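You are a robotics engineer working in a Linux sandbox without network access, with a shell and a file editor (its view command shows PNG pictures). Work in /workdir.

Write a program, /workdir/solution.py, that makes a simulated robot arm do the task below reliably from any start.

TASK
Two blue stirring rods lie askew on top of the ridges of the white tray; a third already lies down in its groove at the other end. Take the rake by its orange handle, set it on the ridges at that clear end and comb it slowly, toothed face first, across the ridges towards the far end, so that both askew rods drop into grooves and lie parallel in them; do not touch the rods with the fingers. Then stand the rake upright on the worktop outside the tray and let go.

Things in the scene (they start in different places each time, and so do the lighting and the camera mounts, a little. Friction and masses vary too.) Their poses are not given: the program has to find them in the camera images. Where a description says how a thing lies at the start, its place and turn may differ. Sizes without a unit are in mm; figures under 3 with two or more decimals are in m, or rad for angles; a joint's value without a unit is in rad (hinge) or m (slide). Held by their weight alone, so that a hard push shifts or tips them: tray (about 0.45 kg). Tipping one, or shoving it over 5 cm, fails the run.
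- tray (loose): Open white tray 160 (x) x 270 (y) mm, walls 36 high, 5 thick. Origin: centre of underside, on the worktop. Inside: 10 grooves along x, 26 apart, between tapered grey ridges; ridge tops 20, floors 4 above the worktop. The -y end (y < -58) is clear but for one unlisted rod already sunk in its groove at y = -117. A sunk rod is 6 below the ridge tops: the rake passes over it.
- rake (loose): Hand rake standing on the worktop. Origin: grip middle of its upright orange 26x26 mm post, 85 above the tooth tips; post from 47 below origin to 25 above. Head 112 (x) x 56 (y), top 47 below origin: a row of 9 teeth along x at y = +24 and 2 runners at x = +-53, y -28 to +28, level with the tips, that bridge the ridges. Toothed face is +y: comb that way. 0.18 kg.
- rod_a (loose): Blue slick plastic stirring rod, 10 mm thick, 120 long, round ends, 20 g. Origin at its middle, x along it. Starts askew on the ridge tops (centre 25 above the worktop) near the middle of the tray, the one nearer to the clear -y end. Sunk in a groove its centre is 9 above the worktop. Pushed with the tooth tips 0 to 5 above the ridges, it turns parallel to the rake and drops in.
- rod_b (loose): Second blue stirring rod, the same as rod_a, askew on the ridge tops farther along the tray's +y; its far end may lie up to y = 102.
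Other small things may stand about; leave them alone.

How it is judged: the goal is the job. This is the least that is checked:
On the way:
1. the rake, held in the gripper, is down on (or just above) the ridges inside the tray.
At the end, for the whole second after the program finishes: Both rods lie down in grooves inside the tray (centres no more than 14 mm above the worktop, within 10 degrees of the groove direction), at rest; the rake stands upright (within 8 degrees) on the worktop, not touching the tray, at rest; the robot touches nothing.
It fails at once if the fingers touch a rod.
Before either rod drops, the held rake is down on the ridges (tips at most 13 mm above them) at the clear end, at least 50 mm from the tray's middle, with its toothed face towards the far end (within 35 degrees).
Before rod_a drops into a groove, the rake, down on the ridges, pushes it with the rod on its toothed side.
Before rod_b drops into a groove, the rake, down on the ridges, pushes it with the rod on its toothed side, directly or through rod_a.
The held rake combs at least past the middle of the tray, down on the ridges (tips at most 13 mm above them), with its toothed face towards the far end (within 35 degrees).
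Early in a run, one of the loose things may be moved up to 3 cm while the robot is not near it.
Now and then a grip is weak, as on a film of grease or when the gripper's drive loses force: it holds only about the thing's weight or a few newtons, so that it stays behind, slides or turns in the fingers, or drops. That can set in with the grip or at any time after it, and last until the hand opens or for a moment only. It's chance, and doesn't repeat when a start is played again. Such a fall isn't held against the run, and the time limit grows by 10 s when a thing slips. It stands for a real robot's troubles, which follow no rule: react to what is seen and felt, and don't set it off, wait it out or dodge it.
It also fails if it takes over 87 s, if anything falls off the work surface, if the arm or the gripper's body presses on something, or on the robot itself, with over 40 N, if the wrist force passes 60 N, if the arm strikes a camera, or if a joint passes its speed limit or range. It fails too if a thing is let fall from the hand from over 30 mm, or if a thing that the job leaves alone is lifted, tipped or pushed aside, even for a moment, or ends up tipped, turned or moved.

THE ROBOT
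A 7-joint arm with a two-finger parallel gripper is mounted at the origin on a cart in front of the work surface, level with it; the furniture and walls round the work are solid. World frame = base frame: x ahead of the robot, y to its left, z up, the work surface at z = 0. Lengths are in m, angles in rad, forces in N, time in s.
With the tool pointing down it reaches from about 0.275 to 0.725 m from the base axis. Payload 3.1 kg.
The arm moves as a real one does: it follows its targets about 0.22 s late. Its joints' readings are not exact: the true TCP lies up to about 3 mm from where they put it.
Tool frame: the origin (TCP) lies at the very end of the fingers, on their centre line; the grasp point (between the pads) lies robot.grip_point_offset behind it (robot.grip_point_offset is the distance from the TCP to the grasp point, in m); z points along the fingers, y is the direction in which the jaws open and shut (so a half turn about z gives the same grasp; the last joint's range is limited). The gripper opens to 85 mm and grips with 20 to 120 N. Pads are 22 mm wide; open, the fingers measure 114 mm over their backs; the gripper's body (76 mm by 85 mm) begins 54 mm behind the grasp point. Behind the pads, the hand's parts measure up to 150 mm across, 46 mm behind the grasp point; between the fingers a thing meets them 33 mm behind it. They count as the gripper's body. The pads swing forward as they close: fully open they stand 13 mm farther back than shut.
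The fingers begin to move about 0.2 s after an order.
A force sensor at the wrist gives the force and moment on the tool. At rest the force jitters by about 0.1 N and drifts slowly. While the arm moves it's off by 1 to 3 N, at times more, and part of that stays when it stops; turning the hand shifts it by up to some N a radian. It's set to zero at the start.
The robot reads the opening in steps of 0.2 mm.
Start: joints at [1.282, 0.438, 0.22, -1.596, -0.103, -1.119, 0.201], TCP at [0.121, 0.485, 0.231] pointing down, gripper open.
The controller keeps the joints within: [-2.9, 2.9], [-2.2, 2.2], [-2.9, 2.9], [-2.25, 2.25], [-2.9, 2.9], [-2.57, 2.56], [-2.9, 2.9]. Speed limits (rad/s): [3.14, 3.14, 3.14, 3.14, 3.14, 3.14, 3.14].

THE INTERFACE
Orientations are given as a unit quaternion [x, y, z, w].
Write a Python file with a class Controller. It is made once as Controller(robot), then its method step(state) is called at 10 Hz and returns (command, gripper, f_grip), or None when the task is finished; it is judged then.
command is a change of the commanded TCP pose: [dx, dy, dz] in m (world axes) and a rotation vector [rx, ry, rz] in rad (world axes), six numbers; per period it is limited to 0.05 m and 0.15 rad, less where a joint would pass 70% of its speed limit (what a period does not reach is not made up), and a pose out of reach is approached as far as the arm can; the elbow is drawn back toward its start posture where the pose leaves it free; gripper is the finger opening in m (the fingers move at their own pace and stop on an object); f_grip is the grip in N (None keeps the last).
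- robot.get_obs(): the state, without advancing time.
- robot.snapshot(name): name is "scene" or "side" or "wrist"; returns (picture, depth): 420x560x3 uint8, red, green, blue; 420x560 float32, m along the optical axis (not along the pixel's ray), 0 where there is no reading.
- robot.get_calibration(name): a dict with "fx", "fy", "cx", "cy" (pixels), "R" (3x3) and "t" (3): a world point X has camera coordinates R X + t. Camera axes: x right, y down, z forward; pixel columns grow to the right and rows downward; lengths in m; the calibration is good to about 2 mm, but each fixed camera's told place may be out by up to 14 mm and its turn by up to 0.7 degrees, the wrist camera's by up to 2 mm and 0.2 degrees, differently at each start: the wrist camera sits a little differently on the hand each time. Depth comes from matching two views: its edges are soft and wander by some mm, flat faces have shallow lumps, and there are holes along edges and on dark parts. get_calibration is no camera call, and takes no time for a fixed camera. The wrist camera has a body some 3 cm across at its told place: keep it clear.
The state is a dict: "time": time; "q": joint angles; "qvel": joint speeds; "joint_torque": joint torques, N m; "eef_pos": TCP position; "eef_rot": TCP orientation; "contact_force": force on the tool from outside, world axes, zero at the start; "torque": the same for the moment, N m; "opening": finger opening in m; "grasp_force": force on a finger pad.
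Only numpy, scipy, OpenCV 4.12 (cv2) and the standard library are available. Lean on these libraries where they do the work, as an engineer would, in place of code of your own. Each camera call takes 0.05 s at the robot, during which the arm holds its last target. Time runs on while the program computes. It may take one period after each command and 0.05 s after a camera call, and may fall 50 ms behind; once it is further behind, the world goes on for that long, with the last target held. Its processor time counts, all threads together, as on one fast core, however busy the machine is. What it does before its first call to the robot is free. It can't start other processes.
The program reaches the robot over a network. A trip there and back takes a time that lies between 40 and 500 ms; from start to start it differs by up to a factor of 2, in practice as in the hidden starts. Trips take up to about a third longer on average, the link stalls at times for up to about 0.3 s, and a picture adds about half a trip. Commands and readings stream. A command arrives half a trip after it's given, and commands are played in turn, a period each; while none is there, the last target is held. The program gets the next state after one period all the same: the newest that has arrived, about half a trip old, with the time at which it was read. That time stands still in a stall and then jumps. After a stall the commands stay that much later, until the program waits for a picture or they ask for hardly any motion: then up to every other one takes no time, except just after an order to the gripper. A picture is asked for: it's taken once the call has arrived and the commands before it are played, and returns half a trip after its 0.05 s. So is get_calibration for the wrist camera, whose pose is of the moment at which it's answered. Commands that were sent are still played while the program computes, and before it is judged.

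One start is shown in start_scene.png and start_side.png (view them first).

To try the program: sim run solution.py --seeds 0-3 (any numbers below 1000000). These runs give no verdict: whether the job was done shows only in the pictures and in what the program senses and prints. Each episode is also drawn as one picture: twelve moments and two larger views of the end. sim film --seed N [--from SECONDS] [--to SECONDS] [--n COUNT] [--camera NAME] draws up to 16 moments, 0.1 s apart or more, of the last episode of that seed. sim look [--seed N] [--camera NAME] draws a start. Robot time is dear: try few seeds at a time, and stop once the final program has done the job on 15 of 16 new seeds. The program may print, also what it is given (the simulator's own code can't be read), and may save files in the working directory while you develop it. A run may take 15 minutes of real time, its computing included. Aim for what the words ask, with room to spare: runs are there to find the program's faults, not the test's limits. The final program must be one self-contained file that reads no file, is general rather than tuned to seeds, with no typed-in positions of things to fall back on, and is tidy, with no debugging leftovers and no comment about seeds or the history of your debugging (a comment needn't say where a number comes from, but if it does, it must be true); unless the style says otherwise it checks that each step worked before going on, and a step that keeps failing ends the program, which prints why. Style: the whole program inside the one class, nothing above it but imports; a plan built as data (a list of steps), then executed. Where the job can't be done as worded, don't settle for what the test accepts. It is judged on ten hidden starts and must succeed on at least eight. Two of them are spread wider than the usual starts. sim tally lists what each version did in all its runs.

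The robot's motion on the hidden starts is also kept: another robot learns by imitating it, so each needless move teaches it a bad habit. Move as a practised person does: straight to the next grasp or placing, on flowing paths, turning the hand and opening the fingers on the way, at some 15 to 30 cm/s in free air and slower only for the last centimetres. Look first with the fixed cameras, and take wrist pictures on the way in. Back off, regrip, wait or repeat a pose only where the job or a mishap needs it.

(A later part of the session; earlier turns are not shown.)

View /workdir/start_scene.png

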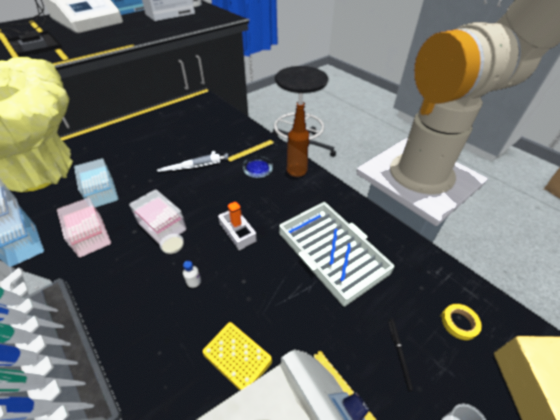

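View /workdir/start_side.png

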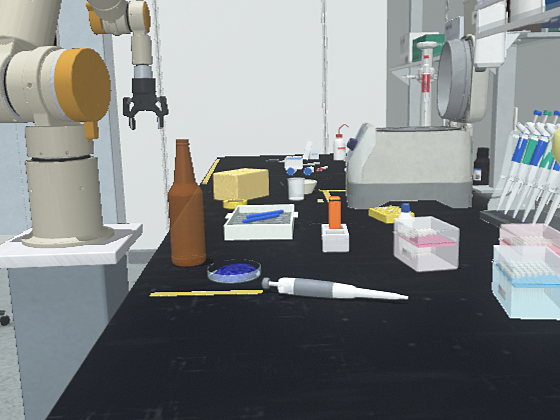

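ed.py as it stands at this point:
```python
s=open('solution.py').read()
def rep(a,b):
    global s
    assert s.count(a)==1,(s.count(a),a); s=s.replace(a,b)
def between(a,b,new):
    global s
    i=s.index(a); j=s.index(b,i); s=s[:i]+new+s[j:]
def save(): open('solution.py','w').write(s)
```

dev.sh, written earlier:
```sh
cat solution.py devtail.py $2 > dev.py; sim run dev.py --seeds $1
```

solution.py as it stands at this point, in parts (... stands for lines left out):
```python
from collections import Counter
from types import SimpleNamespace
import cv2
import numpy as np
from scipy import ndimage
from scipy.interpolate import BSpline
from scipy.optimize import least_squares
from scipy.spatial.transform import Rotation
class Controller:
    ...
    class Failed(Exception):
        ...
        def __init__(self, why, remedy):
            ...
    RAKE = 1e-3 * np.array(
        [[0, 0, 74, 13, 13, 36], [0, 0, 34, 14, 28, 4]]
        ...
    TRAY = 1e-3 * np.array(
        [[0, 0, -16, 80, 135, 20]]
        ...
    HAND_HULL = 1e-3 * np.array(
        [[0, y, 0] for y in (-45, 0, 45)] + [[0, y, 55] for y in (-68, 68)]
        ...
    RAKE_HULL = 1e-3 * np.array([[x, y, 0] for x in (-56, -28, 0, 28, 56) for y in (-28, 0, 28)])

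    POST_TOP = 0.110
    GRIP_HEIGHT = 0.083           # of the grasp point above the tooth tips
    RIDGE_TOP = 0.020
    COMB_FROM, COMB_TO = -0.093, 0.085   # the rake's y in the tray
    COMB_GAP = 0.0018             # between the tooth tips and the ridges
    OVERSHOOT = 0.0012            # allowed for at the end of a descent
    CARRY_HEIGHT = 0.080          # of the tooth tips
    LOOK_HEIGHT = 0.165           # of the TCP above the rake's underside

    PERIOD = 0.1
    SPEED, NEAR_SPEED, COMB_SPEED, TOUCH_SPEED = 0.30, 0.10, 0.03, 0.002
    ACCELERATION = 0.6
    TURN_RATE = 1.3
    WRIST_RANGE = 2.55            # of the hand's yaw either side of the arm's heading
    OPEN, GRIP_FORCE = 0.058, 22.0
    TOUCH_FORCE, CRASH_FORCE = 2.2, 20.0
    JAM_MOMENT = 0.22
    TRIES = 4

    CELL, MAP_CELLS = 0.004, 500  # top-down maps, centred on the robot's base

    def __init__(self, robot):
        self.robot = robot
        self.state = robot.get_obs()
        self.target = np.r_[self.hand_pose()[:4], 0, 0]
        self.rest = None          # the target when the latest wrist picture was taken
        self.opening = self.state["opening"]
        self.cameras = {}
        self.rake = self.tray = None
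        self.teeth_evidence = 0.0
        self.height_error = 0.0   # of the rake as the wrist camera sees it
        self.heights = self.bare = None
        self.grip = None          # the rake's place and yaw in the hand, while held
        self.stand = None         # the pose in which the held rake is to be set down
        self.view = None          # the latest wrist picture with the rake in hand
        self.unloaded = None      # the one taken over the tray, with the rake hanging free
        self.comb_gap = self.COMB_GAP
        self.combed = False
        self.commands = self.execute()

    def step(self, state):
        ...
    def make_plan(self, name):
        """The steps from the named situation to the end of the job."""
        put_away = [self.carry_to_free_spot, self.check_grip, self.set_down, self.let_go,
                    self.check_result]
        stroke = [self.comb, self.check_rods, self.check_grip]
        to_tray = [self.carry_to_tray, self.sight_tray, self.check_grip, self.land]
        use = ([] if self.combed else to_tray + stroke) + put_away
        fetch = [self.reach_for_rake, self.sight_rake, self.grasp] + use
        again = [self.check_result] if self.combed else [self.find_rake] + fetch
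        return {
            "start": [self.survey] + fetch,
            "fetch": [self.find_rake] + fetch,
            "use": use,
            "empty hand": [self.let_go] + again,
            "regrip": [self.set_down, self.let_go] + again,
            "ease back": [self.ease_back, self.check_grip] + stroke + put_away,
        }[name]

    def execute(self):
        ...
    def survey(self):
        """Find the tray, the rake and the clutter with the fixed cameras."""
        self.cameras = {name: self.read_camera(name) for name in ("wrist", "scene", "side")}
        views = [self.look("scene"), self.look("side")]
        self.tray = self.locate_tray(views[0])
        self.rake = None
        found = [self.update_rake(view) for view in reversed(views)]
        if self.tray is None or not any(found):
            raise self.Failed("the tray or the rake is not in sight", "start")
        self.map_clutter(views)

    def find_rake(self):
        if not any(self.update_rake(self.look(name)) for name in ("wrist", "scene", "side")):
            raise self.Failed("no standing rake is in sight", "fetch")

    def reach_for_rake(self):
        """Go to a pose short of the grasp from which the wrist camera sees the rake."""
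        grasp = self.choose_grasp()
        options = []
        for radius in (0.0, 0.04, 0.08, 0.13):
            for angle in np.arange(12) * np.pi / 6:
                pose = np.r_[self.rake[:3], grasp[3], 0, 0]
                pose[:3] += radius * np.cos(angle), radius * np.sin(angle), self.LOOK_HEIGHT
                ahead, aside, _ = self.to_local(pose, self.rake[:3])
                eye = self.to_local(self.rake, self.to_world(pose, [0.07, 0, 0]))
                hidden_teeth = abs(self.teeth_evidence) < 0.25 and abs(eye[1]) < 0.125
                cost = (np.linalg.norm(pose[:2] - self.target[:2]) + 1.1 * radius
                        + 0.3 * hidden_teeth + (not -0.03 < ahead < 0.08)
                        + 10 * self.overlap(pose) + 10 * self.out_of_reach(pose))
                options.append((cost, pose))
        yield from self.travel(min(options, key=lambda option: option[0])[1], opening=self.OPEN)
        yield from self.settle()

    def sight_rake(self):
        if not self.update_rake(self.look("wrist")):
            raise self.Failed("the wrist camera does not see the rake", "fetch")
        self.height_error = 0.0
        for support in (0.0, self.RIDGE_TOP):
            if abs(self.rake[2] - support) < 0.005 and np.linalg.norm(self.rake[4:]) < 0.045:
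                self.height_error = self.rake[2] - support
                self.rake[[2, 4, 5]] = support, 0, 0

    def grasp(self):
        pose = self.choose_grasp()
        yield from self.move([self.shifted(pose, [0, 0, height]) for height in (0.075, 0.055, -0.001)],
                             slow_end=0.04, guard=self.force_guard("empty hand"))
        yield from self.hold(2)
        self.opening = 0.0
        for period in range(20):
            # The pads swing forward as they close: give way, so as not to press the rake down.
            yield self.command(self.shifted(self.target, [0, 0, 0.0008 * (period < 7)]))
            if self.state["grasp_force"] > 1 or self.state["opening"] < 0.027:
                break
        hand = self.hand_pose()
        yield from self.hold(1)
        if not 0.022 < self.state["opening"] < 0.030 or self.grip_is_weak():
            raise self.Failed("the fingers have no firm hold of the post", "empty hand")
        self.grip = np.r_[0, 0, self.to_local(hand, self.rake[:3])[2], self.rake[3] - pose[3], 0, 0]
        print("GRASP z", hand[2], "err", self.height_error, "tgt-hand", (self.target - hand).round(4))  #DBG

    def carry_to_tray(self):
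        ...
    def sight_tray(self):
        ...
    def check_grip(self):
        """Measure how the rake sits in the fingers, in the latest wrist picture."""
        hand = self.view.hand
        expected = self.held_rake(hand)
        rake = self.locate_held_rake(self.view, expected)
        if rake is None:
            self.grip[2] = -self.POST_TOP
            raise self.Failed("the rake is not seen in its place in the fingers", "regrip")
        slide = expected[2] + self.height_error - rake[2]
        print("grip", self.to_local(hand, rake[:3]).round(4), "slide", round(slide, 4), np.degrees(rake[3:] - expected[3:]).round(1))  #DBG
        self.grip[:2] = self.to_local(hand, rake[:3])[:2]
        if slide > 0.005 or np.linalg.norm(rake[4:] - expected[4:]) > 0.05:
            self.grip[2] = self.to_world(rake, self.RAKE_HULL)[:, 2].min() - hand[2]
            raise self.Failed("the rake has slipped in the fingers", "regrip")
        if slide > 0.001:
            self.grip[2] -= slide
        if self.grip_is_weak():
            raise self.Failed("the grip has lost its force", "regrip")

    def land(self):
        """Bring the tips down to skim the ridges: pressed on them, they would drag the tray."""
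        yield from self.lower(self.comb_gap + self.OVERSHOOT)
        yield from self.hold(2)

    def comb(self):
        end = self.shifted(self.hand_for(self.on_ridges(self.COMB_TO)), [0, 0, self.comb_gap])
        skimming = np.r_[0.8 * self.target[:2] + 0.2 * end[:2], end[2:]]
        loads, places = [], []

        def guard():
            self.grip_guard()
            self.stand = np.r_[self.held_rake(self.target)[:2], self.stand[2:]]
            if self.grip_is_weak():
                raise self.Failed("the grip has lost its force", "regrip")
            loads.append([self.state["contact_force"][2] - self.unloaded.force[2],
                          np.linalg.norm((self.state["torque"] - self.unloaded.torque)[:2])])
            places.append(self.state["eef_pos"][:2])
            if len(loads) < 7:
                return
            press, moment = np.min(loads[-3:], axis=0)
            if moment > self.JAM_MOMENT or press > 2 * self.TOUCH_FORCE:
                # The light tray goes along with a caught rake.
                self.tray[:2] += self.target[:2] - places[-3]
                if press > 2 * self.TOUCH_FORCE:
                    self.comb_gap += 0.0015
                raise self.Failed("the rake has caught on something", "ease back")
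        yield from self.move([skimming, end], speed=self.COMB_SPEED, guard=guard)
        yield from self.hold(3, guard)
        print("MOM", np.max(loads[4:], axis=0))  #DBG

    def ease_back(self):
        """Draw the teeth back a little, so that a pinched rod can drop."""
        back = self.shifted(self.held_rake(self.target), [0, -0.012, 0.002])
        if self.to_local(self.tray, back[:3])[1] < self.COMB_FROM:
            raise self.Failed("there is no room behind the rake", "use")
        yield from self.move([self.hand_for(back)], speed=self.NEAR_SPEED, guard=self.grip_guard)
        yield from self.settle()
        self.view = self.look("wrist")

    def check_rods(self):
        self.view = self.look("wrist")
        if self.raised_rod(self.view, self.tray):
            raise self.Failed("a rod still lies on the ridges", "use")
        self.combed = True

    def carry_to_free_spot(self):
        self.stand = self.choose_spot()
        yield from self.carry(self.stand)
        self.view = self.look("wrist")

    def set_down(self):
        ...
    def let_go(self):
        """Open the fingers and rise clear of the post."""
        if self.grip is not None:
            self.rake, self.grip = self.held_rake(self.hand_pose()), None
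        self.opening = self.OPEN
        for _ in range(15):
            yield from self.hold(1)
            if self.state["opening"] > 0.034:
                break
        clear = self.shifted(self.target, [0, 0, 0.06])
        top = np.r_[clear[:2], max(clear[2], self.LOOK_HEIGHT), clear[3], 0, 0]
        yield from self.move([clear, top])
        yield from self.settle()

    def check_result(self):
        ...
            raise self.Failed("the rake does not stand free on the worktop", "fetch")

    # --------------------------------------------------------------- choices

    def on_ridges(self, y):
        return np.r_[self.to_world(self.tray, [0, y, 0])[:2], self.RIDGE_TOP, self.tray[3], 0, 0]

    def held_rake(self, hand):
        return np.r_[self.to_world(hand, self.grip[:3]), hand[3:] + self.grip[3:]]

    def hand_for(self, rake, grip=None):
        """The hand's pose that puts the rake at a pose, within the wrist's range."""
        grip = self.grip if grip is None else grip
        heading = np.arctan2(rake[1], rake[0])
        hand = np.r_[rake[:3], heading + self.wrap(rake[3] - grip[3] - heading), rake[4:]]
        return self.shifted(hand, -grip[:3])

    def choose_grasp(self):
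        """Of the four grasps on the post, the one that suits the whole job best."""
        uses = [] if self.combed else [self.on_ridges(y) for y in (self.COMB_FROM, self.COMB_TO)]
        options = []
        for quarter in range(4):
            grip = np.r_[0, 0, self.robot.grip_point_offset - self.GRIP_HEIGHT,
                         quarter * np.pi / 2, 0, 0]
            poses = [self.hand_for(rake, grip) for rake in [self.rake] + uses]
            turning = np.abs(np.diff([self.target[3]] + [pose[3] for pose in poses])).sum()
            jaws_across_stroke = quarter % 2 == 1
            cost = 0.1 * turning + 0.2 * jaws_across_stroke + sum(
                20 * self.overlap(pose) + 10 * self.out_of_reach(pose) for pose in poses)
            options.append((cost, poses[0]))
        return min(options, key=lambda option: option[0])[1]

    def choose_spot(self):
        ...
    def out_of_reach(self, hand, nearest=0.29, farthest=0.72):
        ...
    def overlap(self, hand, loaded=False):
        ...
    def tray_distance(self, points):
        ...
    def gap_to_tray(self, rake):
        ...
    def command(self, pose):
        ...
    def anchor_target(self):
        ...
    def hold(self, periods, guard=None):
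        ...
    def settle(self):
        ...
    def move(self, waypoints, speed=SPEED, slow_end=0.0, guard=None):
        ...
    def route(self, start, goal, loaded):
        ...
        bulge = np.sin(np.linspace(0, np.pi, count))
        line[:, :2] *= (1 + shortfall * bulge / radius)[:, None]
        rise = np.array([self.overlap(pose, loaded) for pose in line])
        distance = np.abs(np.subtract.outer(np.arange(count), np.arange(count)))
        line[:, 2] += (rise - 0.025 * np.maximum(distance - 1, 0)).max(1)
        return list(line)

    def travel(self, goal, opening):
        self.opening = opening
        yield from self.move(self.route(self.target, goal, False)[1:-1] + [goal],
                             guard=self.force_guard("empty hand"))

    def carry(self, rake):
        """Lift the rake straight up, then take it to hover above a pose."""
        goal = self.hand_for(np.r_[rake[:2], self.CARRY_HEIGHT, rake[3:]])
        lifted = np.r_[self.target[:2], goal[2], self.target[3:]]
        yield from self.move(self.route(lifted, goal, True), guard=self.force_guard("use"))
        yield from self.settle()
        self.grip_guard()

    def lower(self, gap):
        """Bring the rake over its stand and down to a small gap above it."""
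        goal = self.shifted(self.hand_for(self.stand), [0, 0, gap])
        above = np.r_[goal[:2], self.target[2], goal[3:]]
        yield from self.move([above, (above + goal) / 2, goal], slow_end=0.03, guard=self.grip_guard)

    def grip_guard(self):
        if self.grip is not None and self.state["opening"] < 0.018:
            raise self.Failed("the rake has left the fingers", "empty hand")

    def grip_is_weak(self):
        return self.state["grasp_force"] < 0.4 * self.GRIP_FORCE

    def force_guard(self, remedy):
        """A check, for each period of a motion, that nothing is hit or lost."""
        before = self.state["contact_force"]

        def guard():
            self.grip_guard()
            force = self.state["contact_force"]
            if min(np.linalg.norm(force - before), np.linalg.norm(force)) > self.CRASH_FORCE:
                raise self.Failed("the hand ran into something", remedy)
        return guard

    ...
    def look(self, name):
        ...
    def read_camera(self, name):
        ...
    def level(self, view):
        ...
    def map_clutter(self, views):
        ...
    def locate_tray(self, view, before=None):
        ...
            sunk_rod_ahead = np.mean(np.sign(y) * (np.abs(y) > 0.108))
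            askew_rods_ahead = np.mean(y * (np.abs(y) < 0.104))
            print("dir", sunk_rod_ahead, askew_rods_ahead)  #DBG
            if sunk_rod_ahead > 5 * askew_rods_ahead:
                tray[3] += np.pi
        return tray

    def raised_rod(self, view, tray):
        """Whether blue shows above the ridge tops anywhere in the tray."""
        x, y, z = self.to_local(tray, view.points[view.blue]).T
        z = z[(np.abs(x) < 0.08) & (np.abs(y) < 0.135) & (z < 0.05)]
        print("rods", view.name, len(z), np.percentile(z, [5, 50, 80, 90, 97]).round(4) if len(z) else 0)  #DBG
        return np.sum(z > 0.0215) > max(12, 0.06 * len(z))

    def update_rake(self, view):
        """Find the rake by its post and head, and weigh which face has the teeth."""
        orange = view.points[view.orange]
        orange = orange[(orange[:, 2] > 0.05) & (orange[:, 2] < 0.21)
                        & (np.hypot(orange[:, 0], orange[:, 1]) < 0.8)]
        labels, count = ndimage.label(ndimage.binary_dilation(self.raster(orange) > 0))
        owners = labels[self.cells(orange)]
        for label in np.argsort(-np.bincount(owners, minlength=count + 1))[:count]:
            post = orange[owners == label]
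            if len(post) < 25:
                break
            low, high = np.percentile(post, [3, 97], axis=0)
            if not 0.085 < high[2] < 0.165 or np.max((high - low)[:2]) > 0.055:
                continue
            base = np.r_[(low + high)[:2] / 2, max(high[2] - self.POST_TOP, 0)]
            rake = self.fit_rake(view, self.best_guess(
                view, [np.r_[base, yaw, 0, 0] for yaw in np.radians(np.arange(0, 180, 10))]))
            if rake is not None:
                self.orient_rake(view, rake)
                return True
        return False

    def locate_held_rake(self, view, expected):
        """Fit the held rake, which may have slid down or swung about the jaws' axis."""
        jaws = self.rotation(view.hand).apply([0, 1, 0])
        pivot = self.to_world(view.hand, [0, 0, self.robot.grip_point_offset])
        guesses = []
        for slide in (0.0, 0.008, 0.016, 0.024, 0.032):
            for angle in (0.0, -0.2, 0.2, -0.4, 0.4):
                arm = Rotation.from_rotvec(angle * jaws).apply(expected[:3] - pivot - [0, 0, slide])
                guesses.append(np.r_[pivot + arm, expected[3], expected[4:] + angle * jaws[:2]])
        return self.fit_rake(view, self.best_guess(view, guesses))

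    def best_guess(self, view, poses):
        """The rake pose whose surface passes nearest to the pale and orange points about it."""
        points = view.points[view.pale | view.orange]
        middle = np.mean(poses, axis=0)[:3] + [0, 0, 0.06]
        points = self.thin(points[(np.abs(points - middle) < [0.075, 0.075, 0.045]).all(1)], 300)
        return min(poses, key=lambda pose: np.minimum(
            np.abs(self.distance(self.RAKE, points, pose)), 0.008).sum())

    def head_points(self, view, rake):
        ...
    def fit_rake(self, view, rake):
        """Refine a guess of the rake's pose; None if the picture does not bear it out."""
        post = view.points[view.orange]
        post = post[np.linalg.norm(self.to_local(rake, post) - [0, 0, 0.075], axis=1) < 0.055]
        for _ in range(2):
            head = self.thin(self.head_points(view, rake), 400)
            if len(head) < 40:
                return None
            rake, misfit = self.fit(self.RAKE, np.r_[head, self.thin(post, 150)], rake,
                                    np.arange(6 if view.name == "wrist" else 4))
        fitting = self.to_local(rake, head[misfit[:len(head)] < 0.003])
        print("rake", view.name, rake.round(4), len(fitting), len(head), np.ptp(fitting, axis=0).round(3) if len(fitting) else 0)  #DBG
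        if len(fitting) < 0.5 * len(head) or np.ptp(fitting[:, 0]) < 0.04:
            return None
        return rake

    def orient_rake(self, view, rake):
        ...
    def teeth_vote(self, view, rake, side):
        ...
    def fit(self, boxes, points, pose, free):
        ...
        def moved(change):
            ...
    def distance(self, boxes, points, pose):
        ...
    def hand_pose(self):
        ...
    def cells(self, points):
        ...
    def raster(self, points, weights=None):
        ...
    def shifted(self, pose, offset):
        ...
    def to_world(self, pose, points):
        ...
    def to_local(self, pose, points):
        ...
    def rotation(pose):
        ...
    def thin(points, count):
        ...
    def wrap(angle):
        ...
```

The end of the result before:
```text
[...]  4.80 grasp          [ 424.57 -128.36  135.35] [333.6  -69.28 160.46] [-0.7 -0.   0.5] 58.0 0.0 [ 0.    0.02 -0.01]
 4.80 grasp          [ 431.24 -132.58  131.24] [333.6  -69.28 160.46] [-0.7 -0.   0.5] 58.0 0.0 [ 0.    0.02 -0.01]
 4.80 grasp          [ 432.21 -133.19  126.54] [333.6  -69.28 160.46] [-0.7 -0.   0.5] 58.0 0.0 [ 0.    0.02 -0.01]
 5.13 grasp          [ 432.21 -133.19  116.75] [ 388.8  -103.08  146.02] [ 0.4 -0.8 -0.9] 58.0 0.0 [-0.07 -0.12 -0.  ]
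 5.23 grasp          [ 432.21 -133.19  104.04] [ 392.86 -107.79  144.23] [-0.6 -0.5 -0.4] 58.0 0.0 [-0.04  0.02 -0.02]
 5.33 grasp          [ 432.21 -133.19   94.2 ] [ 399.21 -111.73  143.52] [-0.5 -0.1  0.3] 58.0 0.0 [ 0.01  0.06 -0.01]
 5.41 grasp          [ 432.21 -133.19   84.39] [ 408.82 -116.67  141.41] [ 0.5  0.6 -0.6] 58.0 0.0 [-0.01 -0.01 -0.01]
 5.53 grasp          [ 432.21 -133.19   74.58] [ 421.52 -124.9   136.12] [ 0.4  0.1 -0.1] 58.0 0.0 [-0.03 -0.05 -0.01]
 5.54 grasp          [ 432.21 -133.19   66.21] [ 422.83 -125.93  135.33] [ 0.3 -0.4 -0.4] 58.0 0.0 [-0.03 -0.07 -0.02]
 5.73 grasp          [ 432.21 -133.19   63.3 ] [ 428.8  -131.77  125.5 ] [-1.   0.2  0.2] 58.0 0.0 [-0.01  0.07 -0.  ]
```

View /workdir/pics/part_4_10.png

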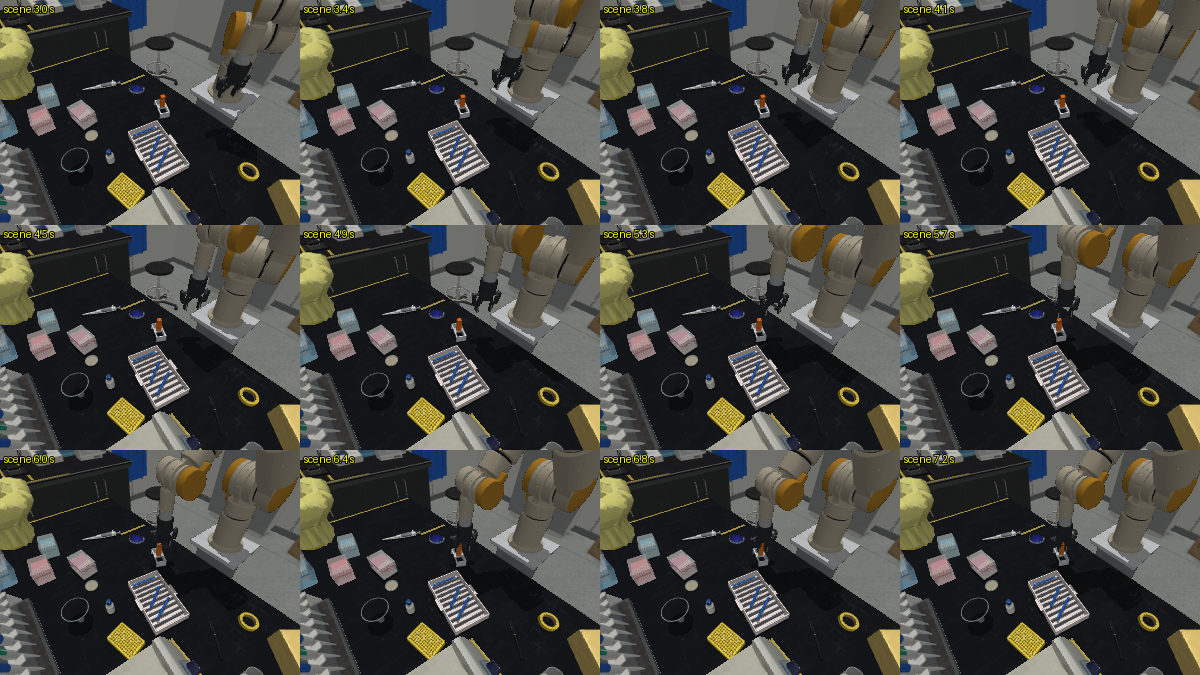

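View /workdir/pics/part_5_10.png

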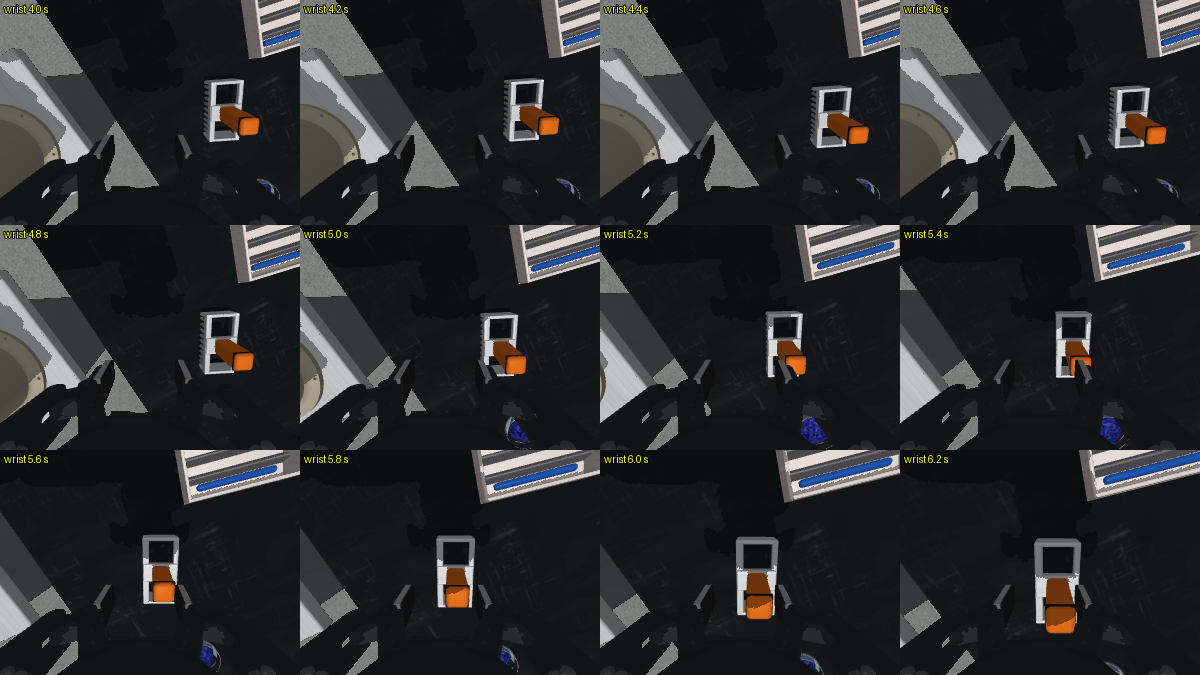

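```bash
cd /workdir; python3 - <<'E'
from ed import *
rep("OVERSHOOT = 0.0012 ","OVERSHOOT = 0.002  ")
rep("LOOK_HEIGHT = 0.165 ","LOOK_HEIGHT = 0.148 ")
rep("0.058, 22.0","0.070, 22.0")
rep("TOUCH_FORCE, CRASH_FORCE = 2.2, 20.0","TOUCH_FORCE, PRESS_FORCE, CRASH_FORCE = 2.2, 9.0, 20.0")
rep("    CARRY_HEIGHT","    EASE_BACK, SWIVEL = 0.012, 0.23      # to free a pinched rod\n    CARRY_HEIGHT")
rep("fetch = [self.reach_for_rake,","fetch = [self.sight_teeth, self.reach_for_rake,")
rep("stroke = [self.comb, self.check_rods, self.check_grip]","inspect = [self.check_rods, self.check_grip]")
rep("to_tray = [self.carry_to_tray, self.sight_tray, self.check_grip, self.land]","comb = [self.carry_to_tray, self.sight_tray, self.check_grip, self.land, self.comb]")
rep("to_tray + stroke)","comb + inspect)")
rep('"ease back": [self.ease_back, self.check_grip] + stroke + put_away','"unjam": [self.ease_back, self.check_grip, self.comb_past_jam] + inspect + put_away')
rep("        self.map_clutter(views)\n","        self.raised_rod(views[0])\n        self.map_clutter(views)\n")
rep("        self.height_error = 0.0   #","        self.leading_side = 0.0   # of the tray, to which the farthest raised rod points\n        self.height_error = 0.0   #")
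between("    def reach_for_rake","    def sight_rake",'''    def sight_teeth(self):
        """If the fixed cameras left the toothed face in doubt, look at it on the way in."""
        if self.teeth_evidence > 0.25:
            return
        yaw = self.choose_grasp()[3]
        options = []
        for radius in (0.07, 0.10, 0.13):
            for angle in np.arange(24) * np.pi / 12:
                pose = np.r_[self.rake[:3], yaw, 0, 0]
                pose[:3] += radius * np.cos(angle), radius * np.sin(angle), self.LOOK_HEIGHT + 0.02
                ahead = self.to_local(pose, self.rake[:3])[0]
                eye = self.to_local(self.rake, self.to_world(pose, self.cameras["wrist"].eye))
                cost = (np.linalg.norm(pose[:2] - self.target[:2]) + radius
                        + (abs(eye[1]) < 0.125) + (not -0.07 < ahead < 0.08)
                        + 10 * self.overlap(pose) + 10 * self.out_of_reach(pose))
                options.append((cost, pose))
        yield from self.travel(min(options, key=lambda option: option[0])[1])
        self.sight_rake()

    def reach_for_rake(self):
        """Go to just above the post, so that the last look comes right before the grasp."""
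        pose = np.r_[self.rake[:3], self.choose_grasp()[3], 0, 0]
        pose = self.shifted(pose, [-0.012, 0, self.LOOK_HEIGHT])
        if np.linalg.norm((pose - self.target)[:4]) > 0.025:
            yield from self.travel(pose)

''')
between("    def travel","    def carry(self",'''    def travel(self, goal):
        self.opening = self.OPEN
        yield from self.move(self.route(self.target, goal, False)[1:],
                             guard=self.force_guard(self.CRASH_FORCE, "empty hand"))
        yield from self.settle()

''')
rep('''(0.075, 0.055, -0.001)],
                             slow_end=0.04, guard=self.force_guard("empty hand"))''','''(0.07, 0.045, -0.001)],
                             slow_end=0.04, guard=self.force_guard(self.PRESS_FORCE, "empty hand"))''')
rep('guard=self.force_guard("use"))','guard=self.force_guard(self.CRASH_FORCE, "use"))')
rep('''        yield from self.move([above, (above + goal) / 2, goal], slow_end=0.03, guard=self.grip_guard)''','''        yield from self.move([above, (above + goal) / 2, goal], slow_end=0.03,
                             guard=self.force_guard(self.PRESS_FORCE, "use"))''')
rep("def force_guard(self, remedy)","def force_guard(self, limit, remedy)")
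rep("np.linalg.norm(force)) > self.CRASH_FORCE","np.linalg.norm(force)) > limit")
between("        slide = expected[2]","        if self.grip_is_weak():",'''        slide = expected[2] + self.height_error - rake[2]
        swing = (rake[4:] - expected[4:]) @ self.rotation(hand).apply([0, 1, 0])[:2]
        print("grip", self.to_local(hand, rake[:3]).round(4), "slide", round(slide, 4), "swing", np.degrees(swing).round(1))  #DBG
        self.grip[:2] = self.to_local(hand, rake[:3])[:2]
        if slide > 0.005 or abs(swing) > 0.06 or abs(self.grip[0]) > 0.009:
            self.grip[2] = self.to_world(rake, self.RAKE_HULL)[:, 2].min() - self.height_error - hand[2]
            raise self.Failed("the rake is out of place in the fingers", "regrip")
        # Smaller shifts are allowed for, as far as they exceed what the camera can resolve.
        self.grip[2] -= slide * (slide > 0.001)
        self.grip[5] += swing - np.clip(swing, -0.012, 0.012)
''')
between("    def comb(self)","    def carry_to_free_spot",'''    def comb(self):
        yield from self.stroke([(self.COMB_FROM + 0.03, 0), (self.COMB_TO, 0)], self.COMB_SPEED)

    def ease_back(self):
        """Draw the teeth back a little, so that a pinched rod can drop, and look."""
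        y = self.rake_y() - self.EASE_BACK
        if y < self.COMB_FROM + self.EASE_BACK:
            raise self.Failed("there is no room behind the rake", "use")
        back = self.hand_for(self.shifted(self.on_ridges(y), [0, 0, self.comb_gap]))
        yield from self.move([back], speed=self.NEAR_SPEED, guard=self.grip_guard)
        yield from self.settle()
        self.stand = self.on_ridges(y)
        self.view = self.look("wrist")
        tray = self.locate_tray(self.view, self.tray)
        self.tray = self.tray if tray is None else tray
        self.raised_rod(self.view)

    def comb_past_jam(self):
        """A rod is pinched at its low end: lead with the other side and tip it over the ridge."""
        caught, swivel = self.rake_y() + self.EASE_BACK, self.SWIVEL * self.leading_side
        farthest = self.COMB_TO - 0.010
        yield from self.stroke(
            [(min(caught - 0.006, farthest), swivel), (min(caught + 0.010, farthest), swivel),
             (min(caught + 0.022, self.COMB_TO), 0), (self.COMB_TO, 0)], 0.7 * self.COMB_SPEED)

    def check_rods(self):
        self.view = self.look("wrist")
        if self.raised_rod(self.view):
            raise self.Failed("a rod still lies on the ridges", "use")
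        self.combed = True

''')
rep('''    def grip_guard(self)''','''    def stroke(self, stations, speed):
        """Skim the ridges through (y, turn) stations in the tray, feeling for a catch."""
        loads, places = [], []

        def guard():
            self.grip_guard()
            self.stand = self.on_ridges(self.rake_y())
            if self.grip_is_weak():
                raise self.Failed("the grip has lost its force", "regrip")
            loads.append([self.state["contact_force"][2] - self.unloaded.force[2],
                          np.linalg.norm((self.state["torque"] - self.unloaded.torque)[:2])])
            places.append(self.state["eef_pos"][:2])
            lasting = 4 if len(loads) < 12 else 2    # a brush on landing is no catch
            press, moment = np.min(loads[-lasting:], axis=0) * (len(loads) >= lasting)
            if moment > self.JAM_MOMENT or loads[-1][0] > self.PRESS_FORCE:
                # The light tray goes along with a caught rake.
                self.tray[:2] += self.target[:2] - places[-lasting:][0]
                if press > 1.5 * self.TOUCH_FORCE:
                    self.comb_gap += 0.001
                raise self.Failed("the rake has caught on something", "unjam")
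        yield from self.move([self.hand_for(self.on_ridges(y) + [0, 0, self.comb_gap, turn, 0, 0])
                              for y, turn in stations], speed=speed, guard=guard)
        yield from self.hold(3, guard)
        print("MOM", np.max(loads[4:], axis=0))  #DBG

    def grip_guard(self)''')
between("    def held_rake","    def choose_grasp",'''    def rake_y(self):
        """How far along the tray the held rake has been sent."""
        return self.to_local(self.tray, self.held_rake(self.target)[:3])[1]

    def held_rake(self, hand):
        swing = self.grip[5] * self.rotation(hand).apply([0, 1, 0])[:2]
        return np.r_[self.to_world(hand, self.grip[:3]), hand[3] + self.grip[3], hand[4:] + swing]

    def hand_for(self, rake, grip=None):
        """The hand's pose that puts the rake at a pose, within the wrist's range."""
        grip = self.grip if grip is None else grip
        heading = np.arctan2(rake[1], rake[0])
        hand = np.r_[rake[:3], heading + self.wrap(rake[3] - grip[3] - heading), rake[4:]]
        hand[4:] -= grip[5] * self.rotation(hand).apply([0, 1, 0])[:2]
        return self.shifted(hand, -grip[:3])

''')
between("    def raised_rod","    def update_rake",'''    def raised_rod(self, view, tray=None):
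        """Whether blue shows above the ridge tops; notes on which side it reaches farthest."""
        blue = self.to_local(self.tray if tray is None else tray, view.points[view.blue])
        blue = blue[(np.abs(blue) < [0.08, 0.135, 0.05]).all(1)]
        print("rods", view.name, len(blue), np.percentile(blue[:, 2], [5, 50, 80, 90, 97]).round(4) if len(blue) else 0)  #DBG
        x, y, z = blue[blue[:, 2] > 0.0215].T
        if len(x) <= max(12, 0.06 * len(blue)):
            return False
        self.leading_side = np.sign(x[y + z > np.percentile(y + z, 88)].mean() - x.mean())
        print("lead", self.leading_side)  #DBG
        return True

''')
between("        jaws = self.rotation(view.hand)","    def best_guess",'''        ahead, jaws, up = self.rotation(view.hand).as_matrix().T
        pivot = view.hand[:3] + self.robot.grip_point_offset * up
        guesses = []
        for angle in (0.0, -0.2, 0.2, -0.4, 0.4):
            turn = Rotation.from_rotvec(angle * jaws).as_matrix()
            for slide in (0.0, 0.01, 0.02, 0.032):
                for shift in (0.0, -0.012, 0.012):
                    place = pivot + turn @ (expected[:3] - pivot - slide * up + shift * ahead)
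                    guesses.append(np.r_[place, expected[3], expected[4:] + angle * jaws[:2]])
        return self.fit_rake(view, self.best_guess(view, guesses))

''')
rep("Fit the held rake, which may have slid down or swung about the jaws' axis.","Fit the held rake, which may have slid between the pads or swung about their axis.")
rep("        if len(fitting) < 0.5 * len(head) or np.ptp(fitting[:, 0]) < 0.04:","""        print("  post", np.mean(misfit[len(head):] < 0.005).round(2))  #DBG
        if (len(fitting) < 0.5 * len(head) or np.ptp(fitting[:, 0]) < 0.035
                or np.mean(misfit[len(head):] < 0.005) < 0.5):""")
rep("            if len(head) < 40:","            if len(head) < 40 or len(post) < 20:")
rep("[0.075, 0.075, 0.045]).all(1)], 300)","[0.075, 0.075, 0.055]).all(1)], 200)")
rep("[0, 0, 0.06]\n        points","[0, 0, 0.07]\n        points")
save()
E
sh dev.sh 9,10,5 | grep -vE "  side|dir |  end"
```

```text
seed 9: ran (26.87 s, 0.65 s of it while the program computed)
  peaks (forces smoothed over 0.04 s; joint_speed as a share of its limit): {'wrist_N': 11.38, 'joint_speed': 0.41}
  printed:
    >0.0 survey
    tray scene [0.5491 0.0043 0.     0.1811 0.     0.    ] 2702.0 0.76
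    rake side [ 0.5328 -0.2248 -0.0049  2.0007  0.      0.    ] 285 400 [0.117 0.059 0.026]
      post 0.89
    rake scene [ 0.531  -0.2309 -0.0028  2.0532  0.      0.    ] 285 325 [0.113 0.059 0.029]
      post 0.99
    rods scene 288 [0.009  0.0229 0.0271 0.028  0.0291]
    lead 1.0
    >0.9 sight_teeth
    >0.9 reach_for_rake
    >4.8 sight_rake
    rake wrist [ 0.5637 -0.2237 -0.0006  2.0794 -0.0039  0.0081] 396 400 [0.109 0.054 0.02 ]
      post 1.0
    >5.2 grasp
    GRASP z 0.064153419515209 err -0.0005542305945802378 tgt-hand [-0.0005  0.0001  0.0047 -0.0006  0.0008  0.0004]
    >7.4 carry_to_tray
    >10.0 sight_tray
    tray wrist [ 0.5583  0.0058 -0.0006  0.2066  0.      0.    ] 2232.0 0.7
    >10.4 check_grip
    rake wrist [ 0.5667 -0.0855  0.0795  0.1333 -0.0112  0.0119] 400 400 [0.061 0.055 0.009]
      post 1.0
    grip [ 0.0011 -0.0007 -0.0639] slide -0.0008 swing 0.7
    >10.4 land
    >11.6 comb
    MOM [1.351  0.1125]
    >18.0 check_rods
    rods wrist 2040 [0.0116 0.0131 0.0138 0.0142 0.0147]
    >18.4 check_grip
    rake wrist [0.541  0.0869 0.022  0.2083 0.0011 0.012 ] 400 400 [0.063 0.056 0.011]
      post 1.0
    grip [ 0.0009 -0.002  -0.064 ] slide -0.0007 swing 0.7
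    >18.4 carry_to_free_spot
    >20.5 check_grip
    rake wrist [ 0.4133  0.1878  0.0802  0.1837 -0.0037  0.011 ] 399 400 [0.065 0.054 0.007]
      post 1.0
    grip [ 0.001  -0.0012 -0.0639] slide -0.0008 swing 0.6
    >20.5 set_down
    TOUCH 0.0644 predicted 0.0642
    >22.8 let_go
    >24.5 check_result
    rake wrist [ 0.4135  0.1857  0.0006  0.2038  0.0011 -0.0034] 397 400 [0.111 0.053 0.015]
      post 1.0
    tray scene [0.5474 0.0049 0.     0.1674 0.     0.    ] 2754.0 0.86
    rods scene 336 [0.0074 0.0125 0.0149 0.0163 0.0189]
    Done: the rods lie in grooves and the rake stands on the worktop.
    /workdir/data/r_453507.pkl
seed 10: stopped at 87.00 s: out of time (87.0 s, 1.87 s of it while the program computed)
  peaks (forces smoothed over 0.04 s; joint_speed as a share of its limit): {'wrist_N': 13.12, 'joint_speed': 0.47}
  printed:
    >0.0 survey
    tray scene [0.622  0.0466 0.     2.932  0.     0.    ] 2784.99951171875 0.78
    rake side [ 0.424  -0.1173  0.0017  1.1042  0.      0.    ] 261 358 [0.115 0.06  0.021]
      post 0.83
    rake scene [ 0.4269 -0.1237 -0.0009  1.058   0.      0.    ] 238 273 [0.117 0.056 0.029]
      post 1.0
    rods scene 337 [0.0112 0.0251 0.0279 0.0292 0.0302]
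    lead 1.0
    >0.7 sight_teeth
    rake wrist [ 0.4319 -0.1331 -0.0016  1.129   0.0083  0.0091] 397 400 [0.115 0.058 0.024]
      post 1.0
    >4.0 reach_for_rake
    >5.4 sight_rake
    rake wrist [ 0.4396 -0.1539 -0.0019  1.1204  0.0032  0.0093] 397 400 [0.113 0.056 0.02 ]
      post 1.0
    >6.0 grasp
    GRASP z 0.06445066707414346 err -0.0019196298701807616 tgt-hand [ 0.0008 -0.      0.0044  0.0004 -0.0006 -0.0021]
    >8.0 carry_to_tray
    >10.2 sight_tray
    tray wrist [ 0.6267  0.0463 -0.0019  6.0835  0.      0.    ] 2089.0 0.79
    >10.6 check_grip
    rake wrist [ 0.6023 -0.0432  0.0808 -0.1947  0.0054  0.0067] 400 400 [0.068 0.054 0.012]
      post 1.0
    grip [-0.0001 -0.0003 -0.0656] slide -0.0008 swing 0.5
    >10.6 land
    >11.7 comb
    17.5 s, comb: the rake has caught on something
    >17.5 ease_back
    tray wrist [ 0.6301  0.056  -0.0019  6.0848  0.      0.    ] 1884.0 0.92
    rods wrist 2572 [0.0105 0.0129 0.0228 0.0246 0.0259]
    lead 1.0
    >18.4 check_grip
    rake wrist [ 0.6392  0.1144  0.0189 -0.199   0.0084  0.0144] 400 400 [0.064 0.056 0.01 ]
      post 1.0
    grip [-0.0005  0.0003 -0.0655] slide -0.0009 swing 0.8
    >18.4 comb_past_jam
    18.6 s, comb_past_jam: the rake has caught on something
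    >18.6 ease_back
    tray wrist [ 0.6313  0.0562 -0.0019  6.0843  0.      0.    ] 1916.0 0.92
    rods wrist 4388 [0.0114 0.0157 0.0214 0.0224 0.0231]
    lead 1.0
    >19.6 check_grip
    rake wrist [ 0.6393  0.0991  0.0215 -0.1769  0.0046  0.0104] 400 400 [0.065 0.054 0.011]
      post 1.0
    grip [-0.0003 -0.0004 -0.0655] slide -0.0009 swing 0.6
    >19.6 comb_past_jam
    MOM [0.5595 0.0664]
    >25.4 check_rods
    rods wrist 2814 [0.0109 0.0131 0.0184 0.0209 0.0219]
    >25.7 check_grip
    rake wrist [ 0.6475  0.1381  0.0207 -0.177   0.0061  0.0089] 400 400 [0.066 0.053 0.01 ]
      post 1.0
    grip [-0.0001 -0.0011 -0.0656] slide -0.0008 swing 0.5
    >25.7 carry_to_free_spot
    >28.1 check_grip
    rake wrist [ 0.4498  0.1805  0.0794 -0.2347 -0.0045  0.0092] 400 400 [0.064 0.055 0.009]
      post 1.0
    grip [-0.0002  0.0014 -0.0654] slide -0.001 swing 0.5
    >28.1 set_down
    TOUCH 0.0646 predicted 0.0644
    >30.4 let_go
    >32.1 check_result
    rake wrist [ 0.4474  0.178  -0.0007  2.9345 -0.0047  0.0002] 396 400 [0.114 0.057 0.02 ]
      post 1.0
    tray scene [0.6271 0.0609 0.     6.0914 0.     0.    ] 2841.0 0.86
    rods scene 473 [0.0116 0.0187 0.0206 0.0216 0.0227]
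    lead 1.0
    32.9 s, check_result: a rod still lies on the ridges
    >32.9 find_rake
    rake wrist [ 0.4473  0.1766 -0.0013  2.9633  0.005  -0.0021] 396 400 [0.114 0.055 0.024]
      post 1.0
    >33.2 sight_teeth
    >33.2 reach_for_rake
    >33.2 sight_rake
    rake wrist [ 0.4471  0.1765 -0.0012  2.9593  0.0085 -0.0021] 399 400 [0.114 0.056 0.015]
      post 1.0
    >33.6 grasp
    GRASP z 0.06432436809339796 err -0.001242632968506962 tgt-hand [-0.0003  0.0001  0.0046  0.0002  0.0003  0.0009]
    >35.7 carry_to_tray
    >37.9 sight_tray
    tray wrist [ 0.6295  0.0575 -0.0012  6.0954  0.      0.    ] 2227.0 0.9
    >38.2 check_grip
    rake wrist [ 0.6113 -0.0332  0.0793 -0.2025  0.0049  0.0127] 400 400 [0.063 0.055 0.006]
      post 1.0
    grip [-0.0011  0.0002 -0.0654] slide -0.0002 swing 0.8
    >38.2 land
    >39.4 comb
    MOM [0.7821 0.0414]
    >45.8 check_rods
    rods wrist 2862 [0.0103 0.0126 0.0176 0.0201 0.0211]
    >46.1 check_grip
    rake wrist [ 0.6458  0.1397  0.0206 -0.1793  0.0091  0.0074] 400 400 [0.064 0.055 0.008]
      post 1.0
    grip [-0.0008 -0.0004 -0.0654] slide -0.0001 swing 0.5
    >46.1 carry_to_free_spot
    >48.5 check_grip
    rake wrist [ 0.4461  0.1687  0.0792 -0.1838  0.0116  0.0077] 400 400 [0.064 0.056 0.009]
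      post 1.0
    grip [-0.0009 -0.0002 -0.0653] slide -0.0003 swing 0.5
    >48.5 set_down
    TOUCH 0.0644 predicted 0.0643
    >50.7 let_go
    >52.3 check_result
    rake wrist [ 0.4451  0.1679 -0.0005  2.9504  0.0066 -0.0001] 400 400 [0.115 0.054 0.018]
      post 1.0
    tray scene [0.6261 0.0608 0.     6.0816 0.     0.    ] 2838.0 0.88
    rods scene 474 [0.0126 0.019  0.021  0.0217 0.023 ]
    lead -1.0
    53.0 s, check_result: a rod still lies on the ridges
    >53.0 find_rake
    rake wrist [ 0.4453  0.1675 -0.0013  2.9505  0.0083 -0.0042] 399 400 [0.114 0.056 0.02 ]
      post 1.0
    >53.4 sight_teeth
    >53.4 reach_for_rake
    >53.4 sight_rake
    rake wrist [ 0.4453  0.1677 -0.0013  2.9407  0.0066 -0.003 ] 397 400 [0.114 0.056 0.015]
      post 1.0
    >53.8 grasp
    GRASP z 0.06431002134437033 err -0.001277182724574428 tgt-hand [-0.0003  0.0001  0.0046  0.0001  0.0002  0.0007]
    >55.8 carry_to_tray
    >57.9 sight_tray
    tray wrist [ 0.6298  0.0572 -0.0013  6.1003  0.      0.    ] 2248.0 0.9
    >58.3 check_grip
    rake wrist [ 0.6107 -0.0317  0.0794 -0.1962 -0.0014  0.0113] 399 400 [0.063 0.054 0.01 ]
      post 1.0
    grip [-0.001   0.0006 -0.0654] slide -0.0002 swing 0.6
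    >58.3 land
    >59.4 comb
    MOM [0.6406 0.0431]
    >65.8 check_rods
    rods wrist 2877 [0.0104 0.0126 0.0181 0.0202 0.0211]
    >66.1 check_grip
    rake wrist [ 0.6454  0.1397  0.0205 -0.1906  0.0016  0.0092] 399 400 [0.063 0.054 0.007]
      post 1.0
    grip [-0.001   0.0004 -0.0655] slide -0.0001 swing 0.5
    >66.1 carry_to_free_spot
    >68.4 check_grip
    rake wrist [ 0.4464  0.1694  0.0793 -0.1995 -0.0004  0.0093] 400 400 [0.064 0.055 0.011]
      post 1.0
    grip [-0.0008  0.001  -0.0653] slide -0.0002 swing 0.5
    >68.4 set_down
    TOUCH 0.0644 predicted 0.0643
    >70.5 let_go
    >72.1 check_result
    rake wrist [ 0.4444  0.1668 -0.0005  2.9764  0.005  -0.0014] 398 400 [0.114 0.056 0.014]
      post 1.0
    tray scene [0.626  0.0604 0.     6.0854 0.     0.    ] 2801.0 0.86
    rods scene 474 [0.0118 0.0192 0.021  0.0217 0.0227]
    lead -1.0
    72.8 s, check_result: a rod still lies on the ridges
    >72.8 find_rake
    rake wrist [ 0.4449  0.1683 -0.0013  2.9251 -0.0012 -0.0021] 396 400 [0.114 0.06  0.021]
      post 1.0
    >73.2 sight_teeth
    >73.2 reach_for_rake
    >73.8 sight_rake
    rake wrist [ 0.4439  0.1672 -0.0016  2.9607  0.0063 -0.0012] 396 400 [0.113 0.055 0.022]
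      post 1.0
    >74.1 grasp
    GRASP z 0.06439321893306021 err -0.0016097511532309889 tgt-hand [ 0.0003  0.0004  0.0045 -0.0015  0.0015 -0.0005]
    >76.2 carry_to_tray
    >78.5 sight_tray
    tray wrist [ 0.6293  0.0575 -0.0016  6.0968  0.      0.    ] 2254.0 0.88
    >78.8 check_grip
    rake wrist [ 0.612  -0.0327  0.0794 -0.1741  0.008   0.0102] 400 400 [0.065 0.053 0.009]
      post 1.0
    grip [-0.0002  0.0001 -0.0653] slide -0.0007 swing 0.7
    >78.8 land
    >79.8 comb
    MOM [0.5466 0.0567]
    >86.2 check_rods
    rods wrist 2868 [0.0107 0.013  0.0185 0.0205 0.0214]
    >86.5 check_grip
    rake wrist [ 0.6452  0.1397  0.0207 -0.1735  0.0059  0.0099] 400 400 [0.065 0.054 0.007]
      post 1.0
    grip [-0.0001 -0.0004 -0.0654] slide -0.0006 swing 0.6
    >86.5 carry_to_free_spot
seed 5: ran (26.28 s, 0.5 s of it while the program computed)
  peaks (forces smoothed over 0.04 s; joint_speed as a share of its limit): {'wrist_N': 12.3, 'joint_speed': 0.43}
  printed:
    >0.0 survey
    tray scene [0.6671 0.0394 0.     0.0122 0.     0.    ] 2665.99951171875 0.76
    rake side [ 0.6165 -0.2016 -0.0037  2.7522  0.      0.    ] 247 400 [0.116 0.062 0.025]
      post 0.78
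    rake scene [ 0.6368 -0.1992 -0.0021  2.8576  0.      0.    ] 287 337 [0.111 0.06  0.029]
      post 0.95
    rods scene 414 [0.0109 0.0243 0.0276 0.0284 0.0295]
    lead 1.0
    >0.8 sight_teeth
    >0.8 reach_for_rake
    >4.7 sight_rake
    rake wrist [ 0.6286 -0.1999 -0.0012  2.8049  0.0136 -0.0033] 399 400 [0.113 0.057 0.015]
      post 1.0
    >5.1 grasp
    GRASP z 0.06283722786363742 err -0.0012231425820741176 tgt-hand [-0.0005  0.0003  0.0061  0.002  -0.0012 -0.0003]
    >7.1 carry_to_tray
    >10.3 sight_tray
    tray wrist [ 0.6516  0.0387 -0.0012  0.0164  0.      0.    ] 1113.0 0.76
    >10.5 check_grip
    rake wrist [ 0.6664 -0.0359  0.0775  0.0112 -0.0108  0.004 ] 399 400 [0.111 0.057 0.022]
      post 1.0
    grip [-0.0007 -0.0007 -0.0639] slide -0.0002 swing -0.7
    >10.5 land
    >11.8 comb
    MOM [4.0064 0.3644]
    >18.2 check_rods
    rods wrist 2855 [0.0104 0.0131 0.0139 0.0142 0.0147]
    >18.5 check_grip
    rake wrist [ 0.6508  0.1232  0.0207  0.0228 -0.0126  0.002 ] 399 400 [0.11  0.055 0.012]
      post 1.0
    grip [-0.0007 -0.0007 -0.0639] slide -0.0002 swing -0.7
    >18.5 carry_to_free_spot
    >20.6 check_grip
    rake wrist [ 0.4628  0.1277  0.0796  0.0153 -0.0102 -0.0001] 399 400 [0.108 0.055 0.011]
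      post 1.0
    grip [-0.0008 -0.0011 -0.0637] slide -0.0004 swing -0.6
    >20.6 set_down
    TOUCH 0.0629 predicted 0.0628
    >22.7 let_go
    >24.3 check_result
    rake wrist [ 0.4616  0.1262 -0.0002  0.0049 -0.0122  0.0023] 398 400 [0.112 0.056 0.014]
      post 1.0
    tray scene [ 0.6674  0.0393  0.     -0.002   0.      0.    ] 2795.0 0.84
    rods scene 501 [0.0085 0.012  0.0135 0.0141 0.0153]
    Done: the rods lie in grooves and the rake stands on the worktop.
    /workdir/data/r_475498.pkl
seed 5 drawn, picture: /workdir/pics/film_26_5.png
seed 9 drawn, picture: /workdir/pics/film_26_9.png
seed 10 drawn, picture: /workdir/pics/film_26_10.png
3 run
```

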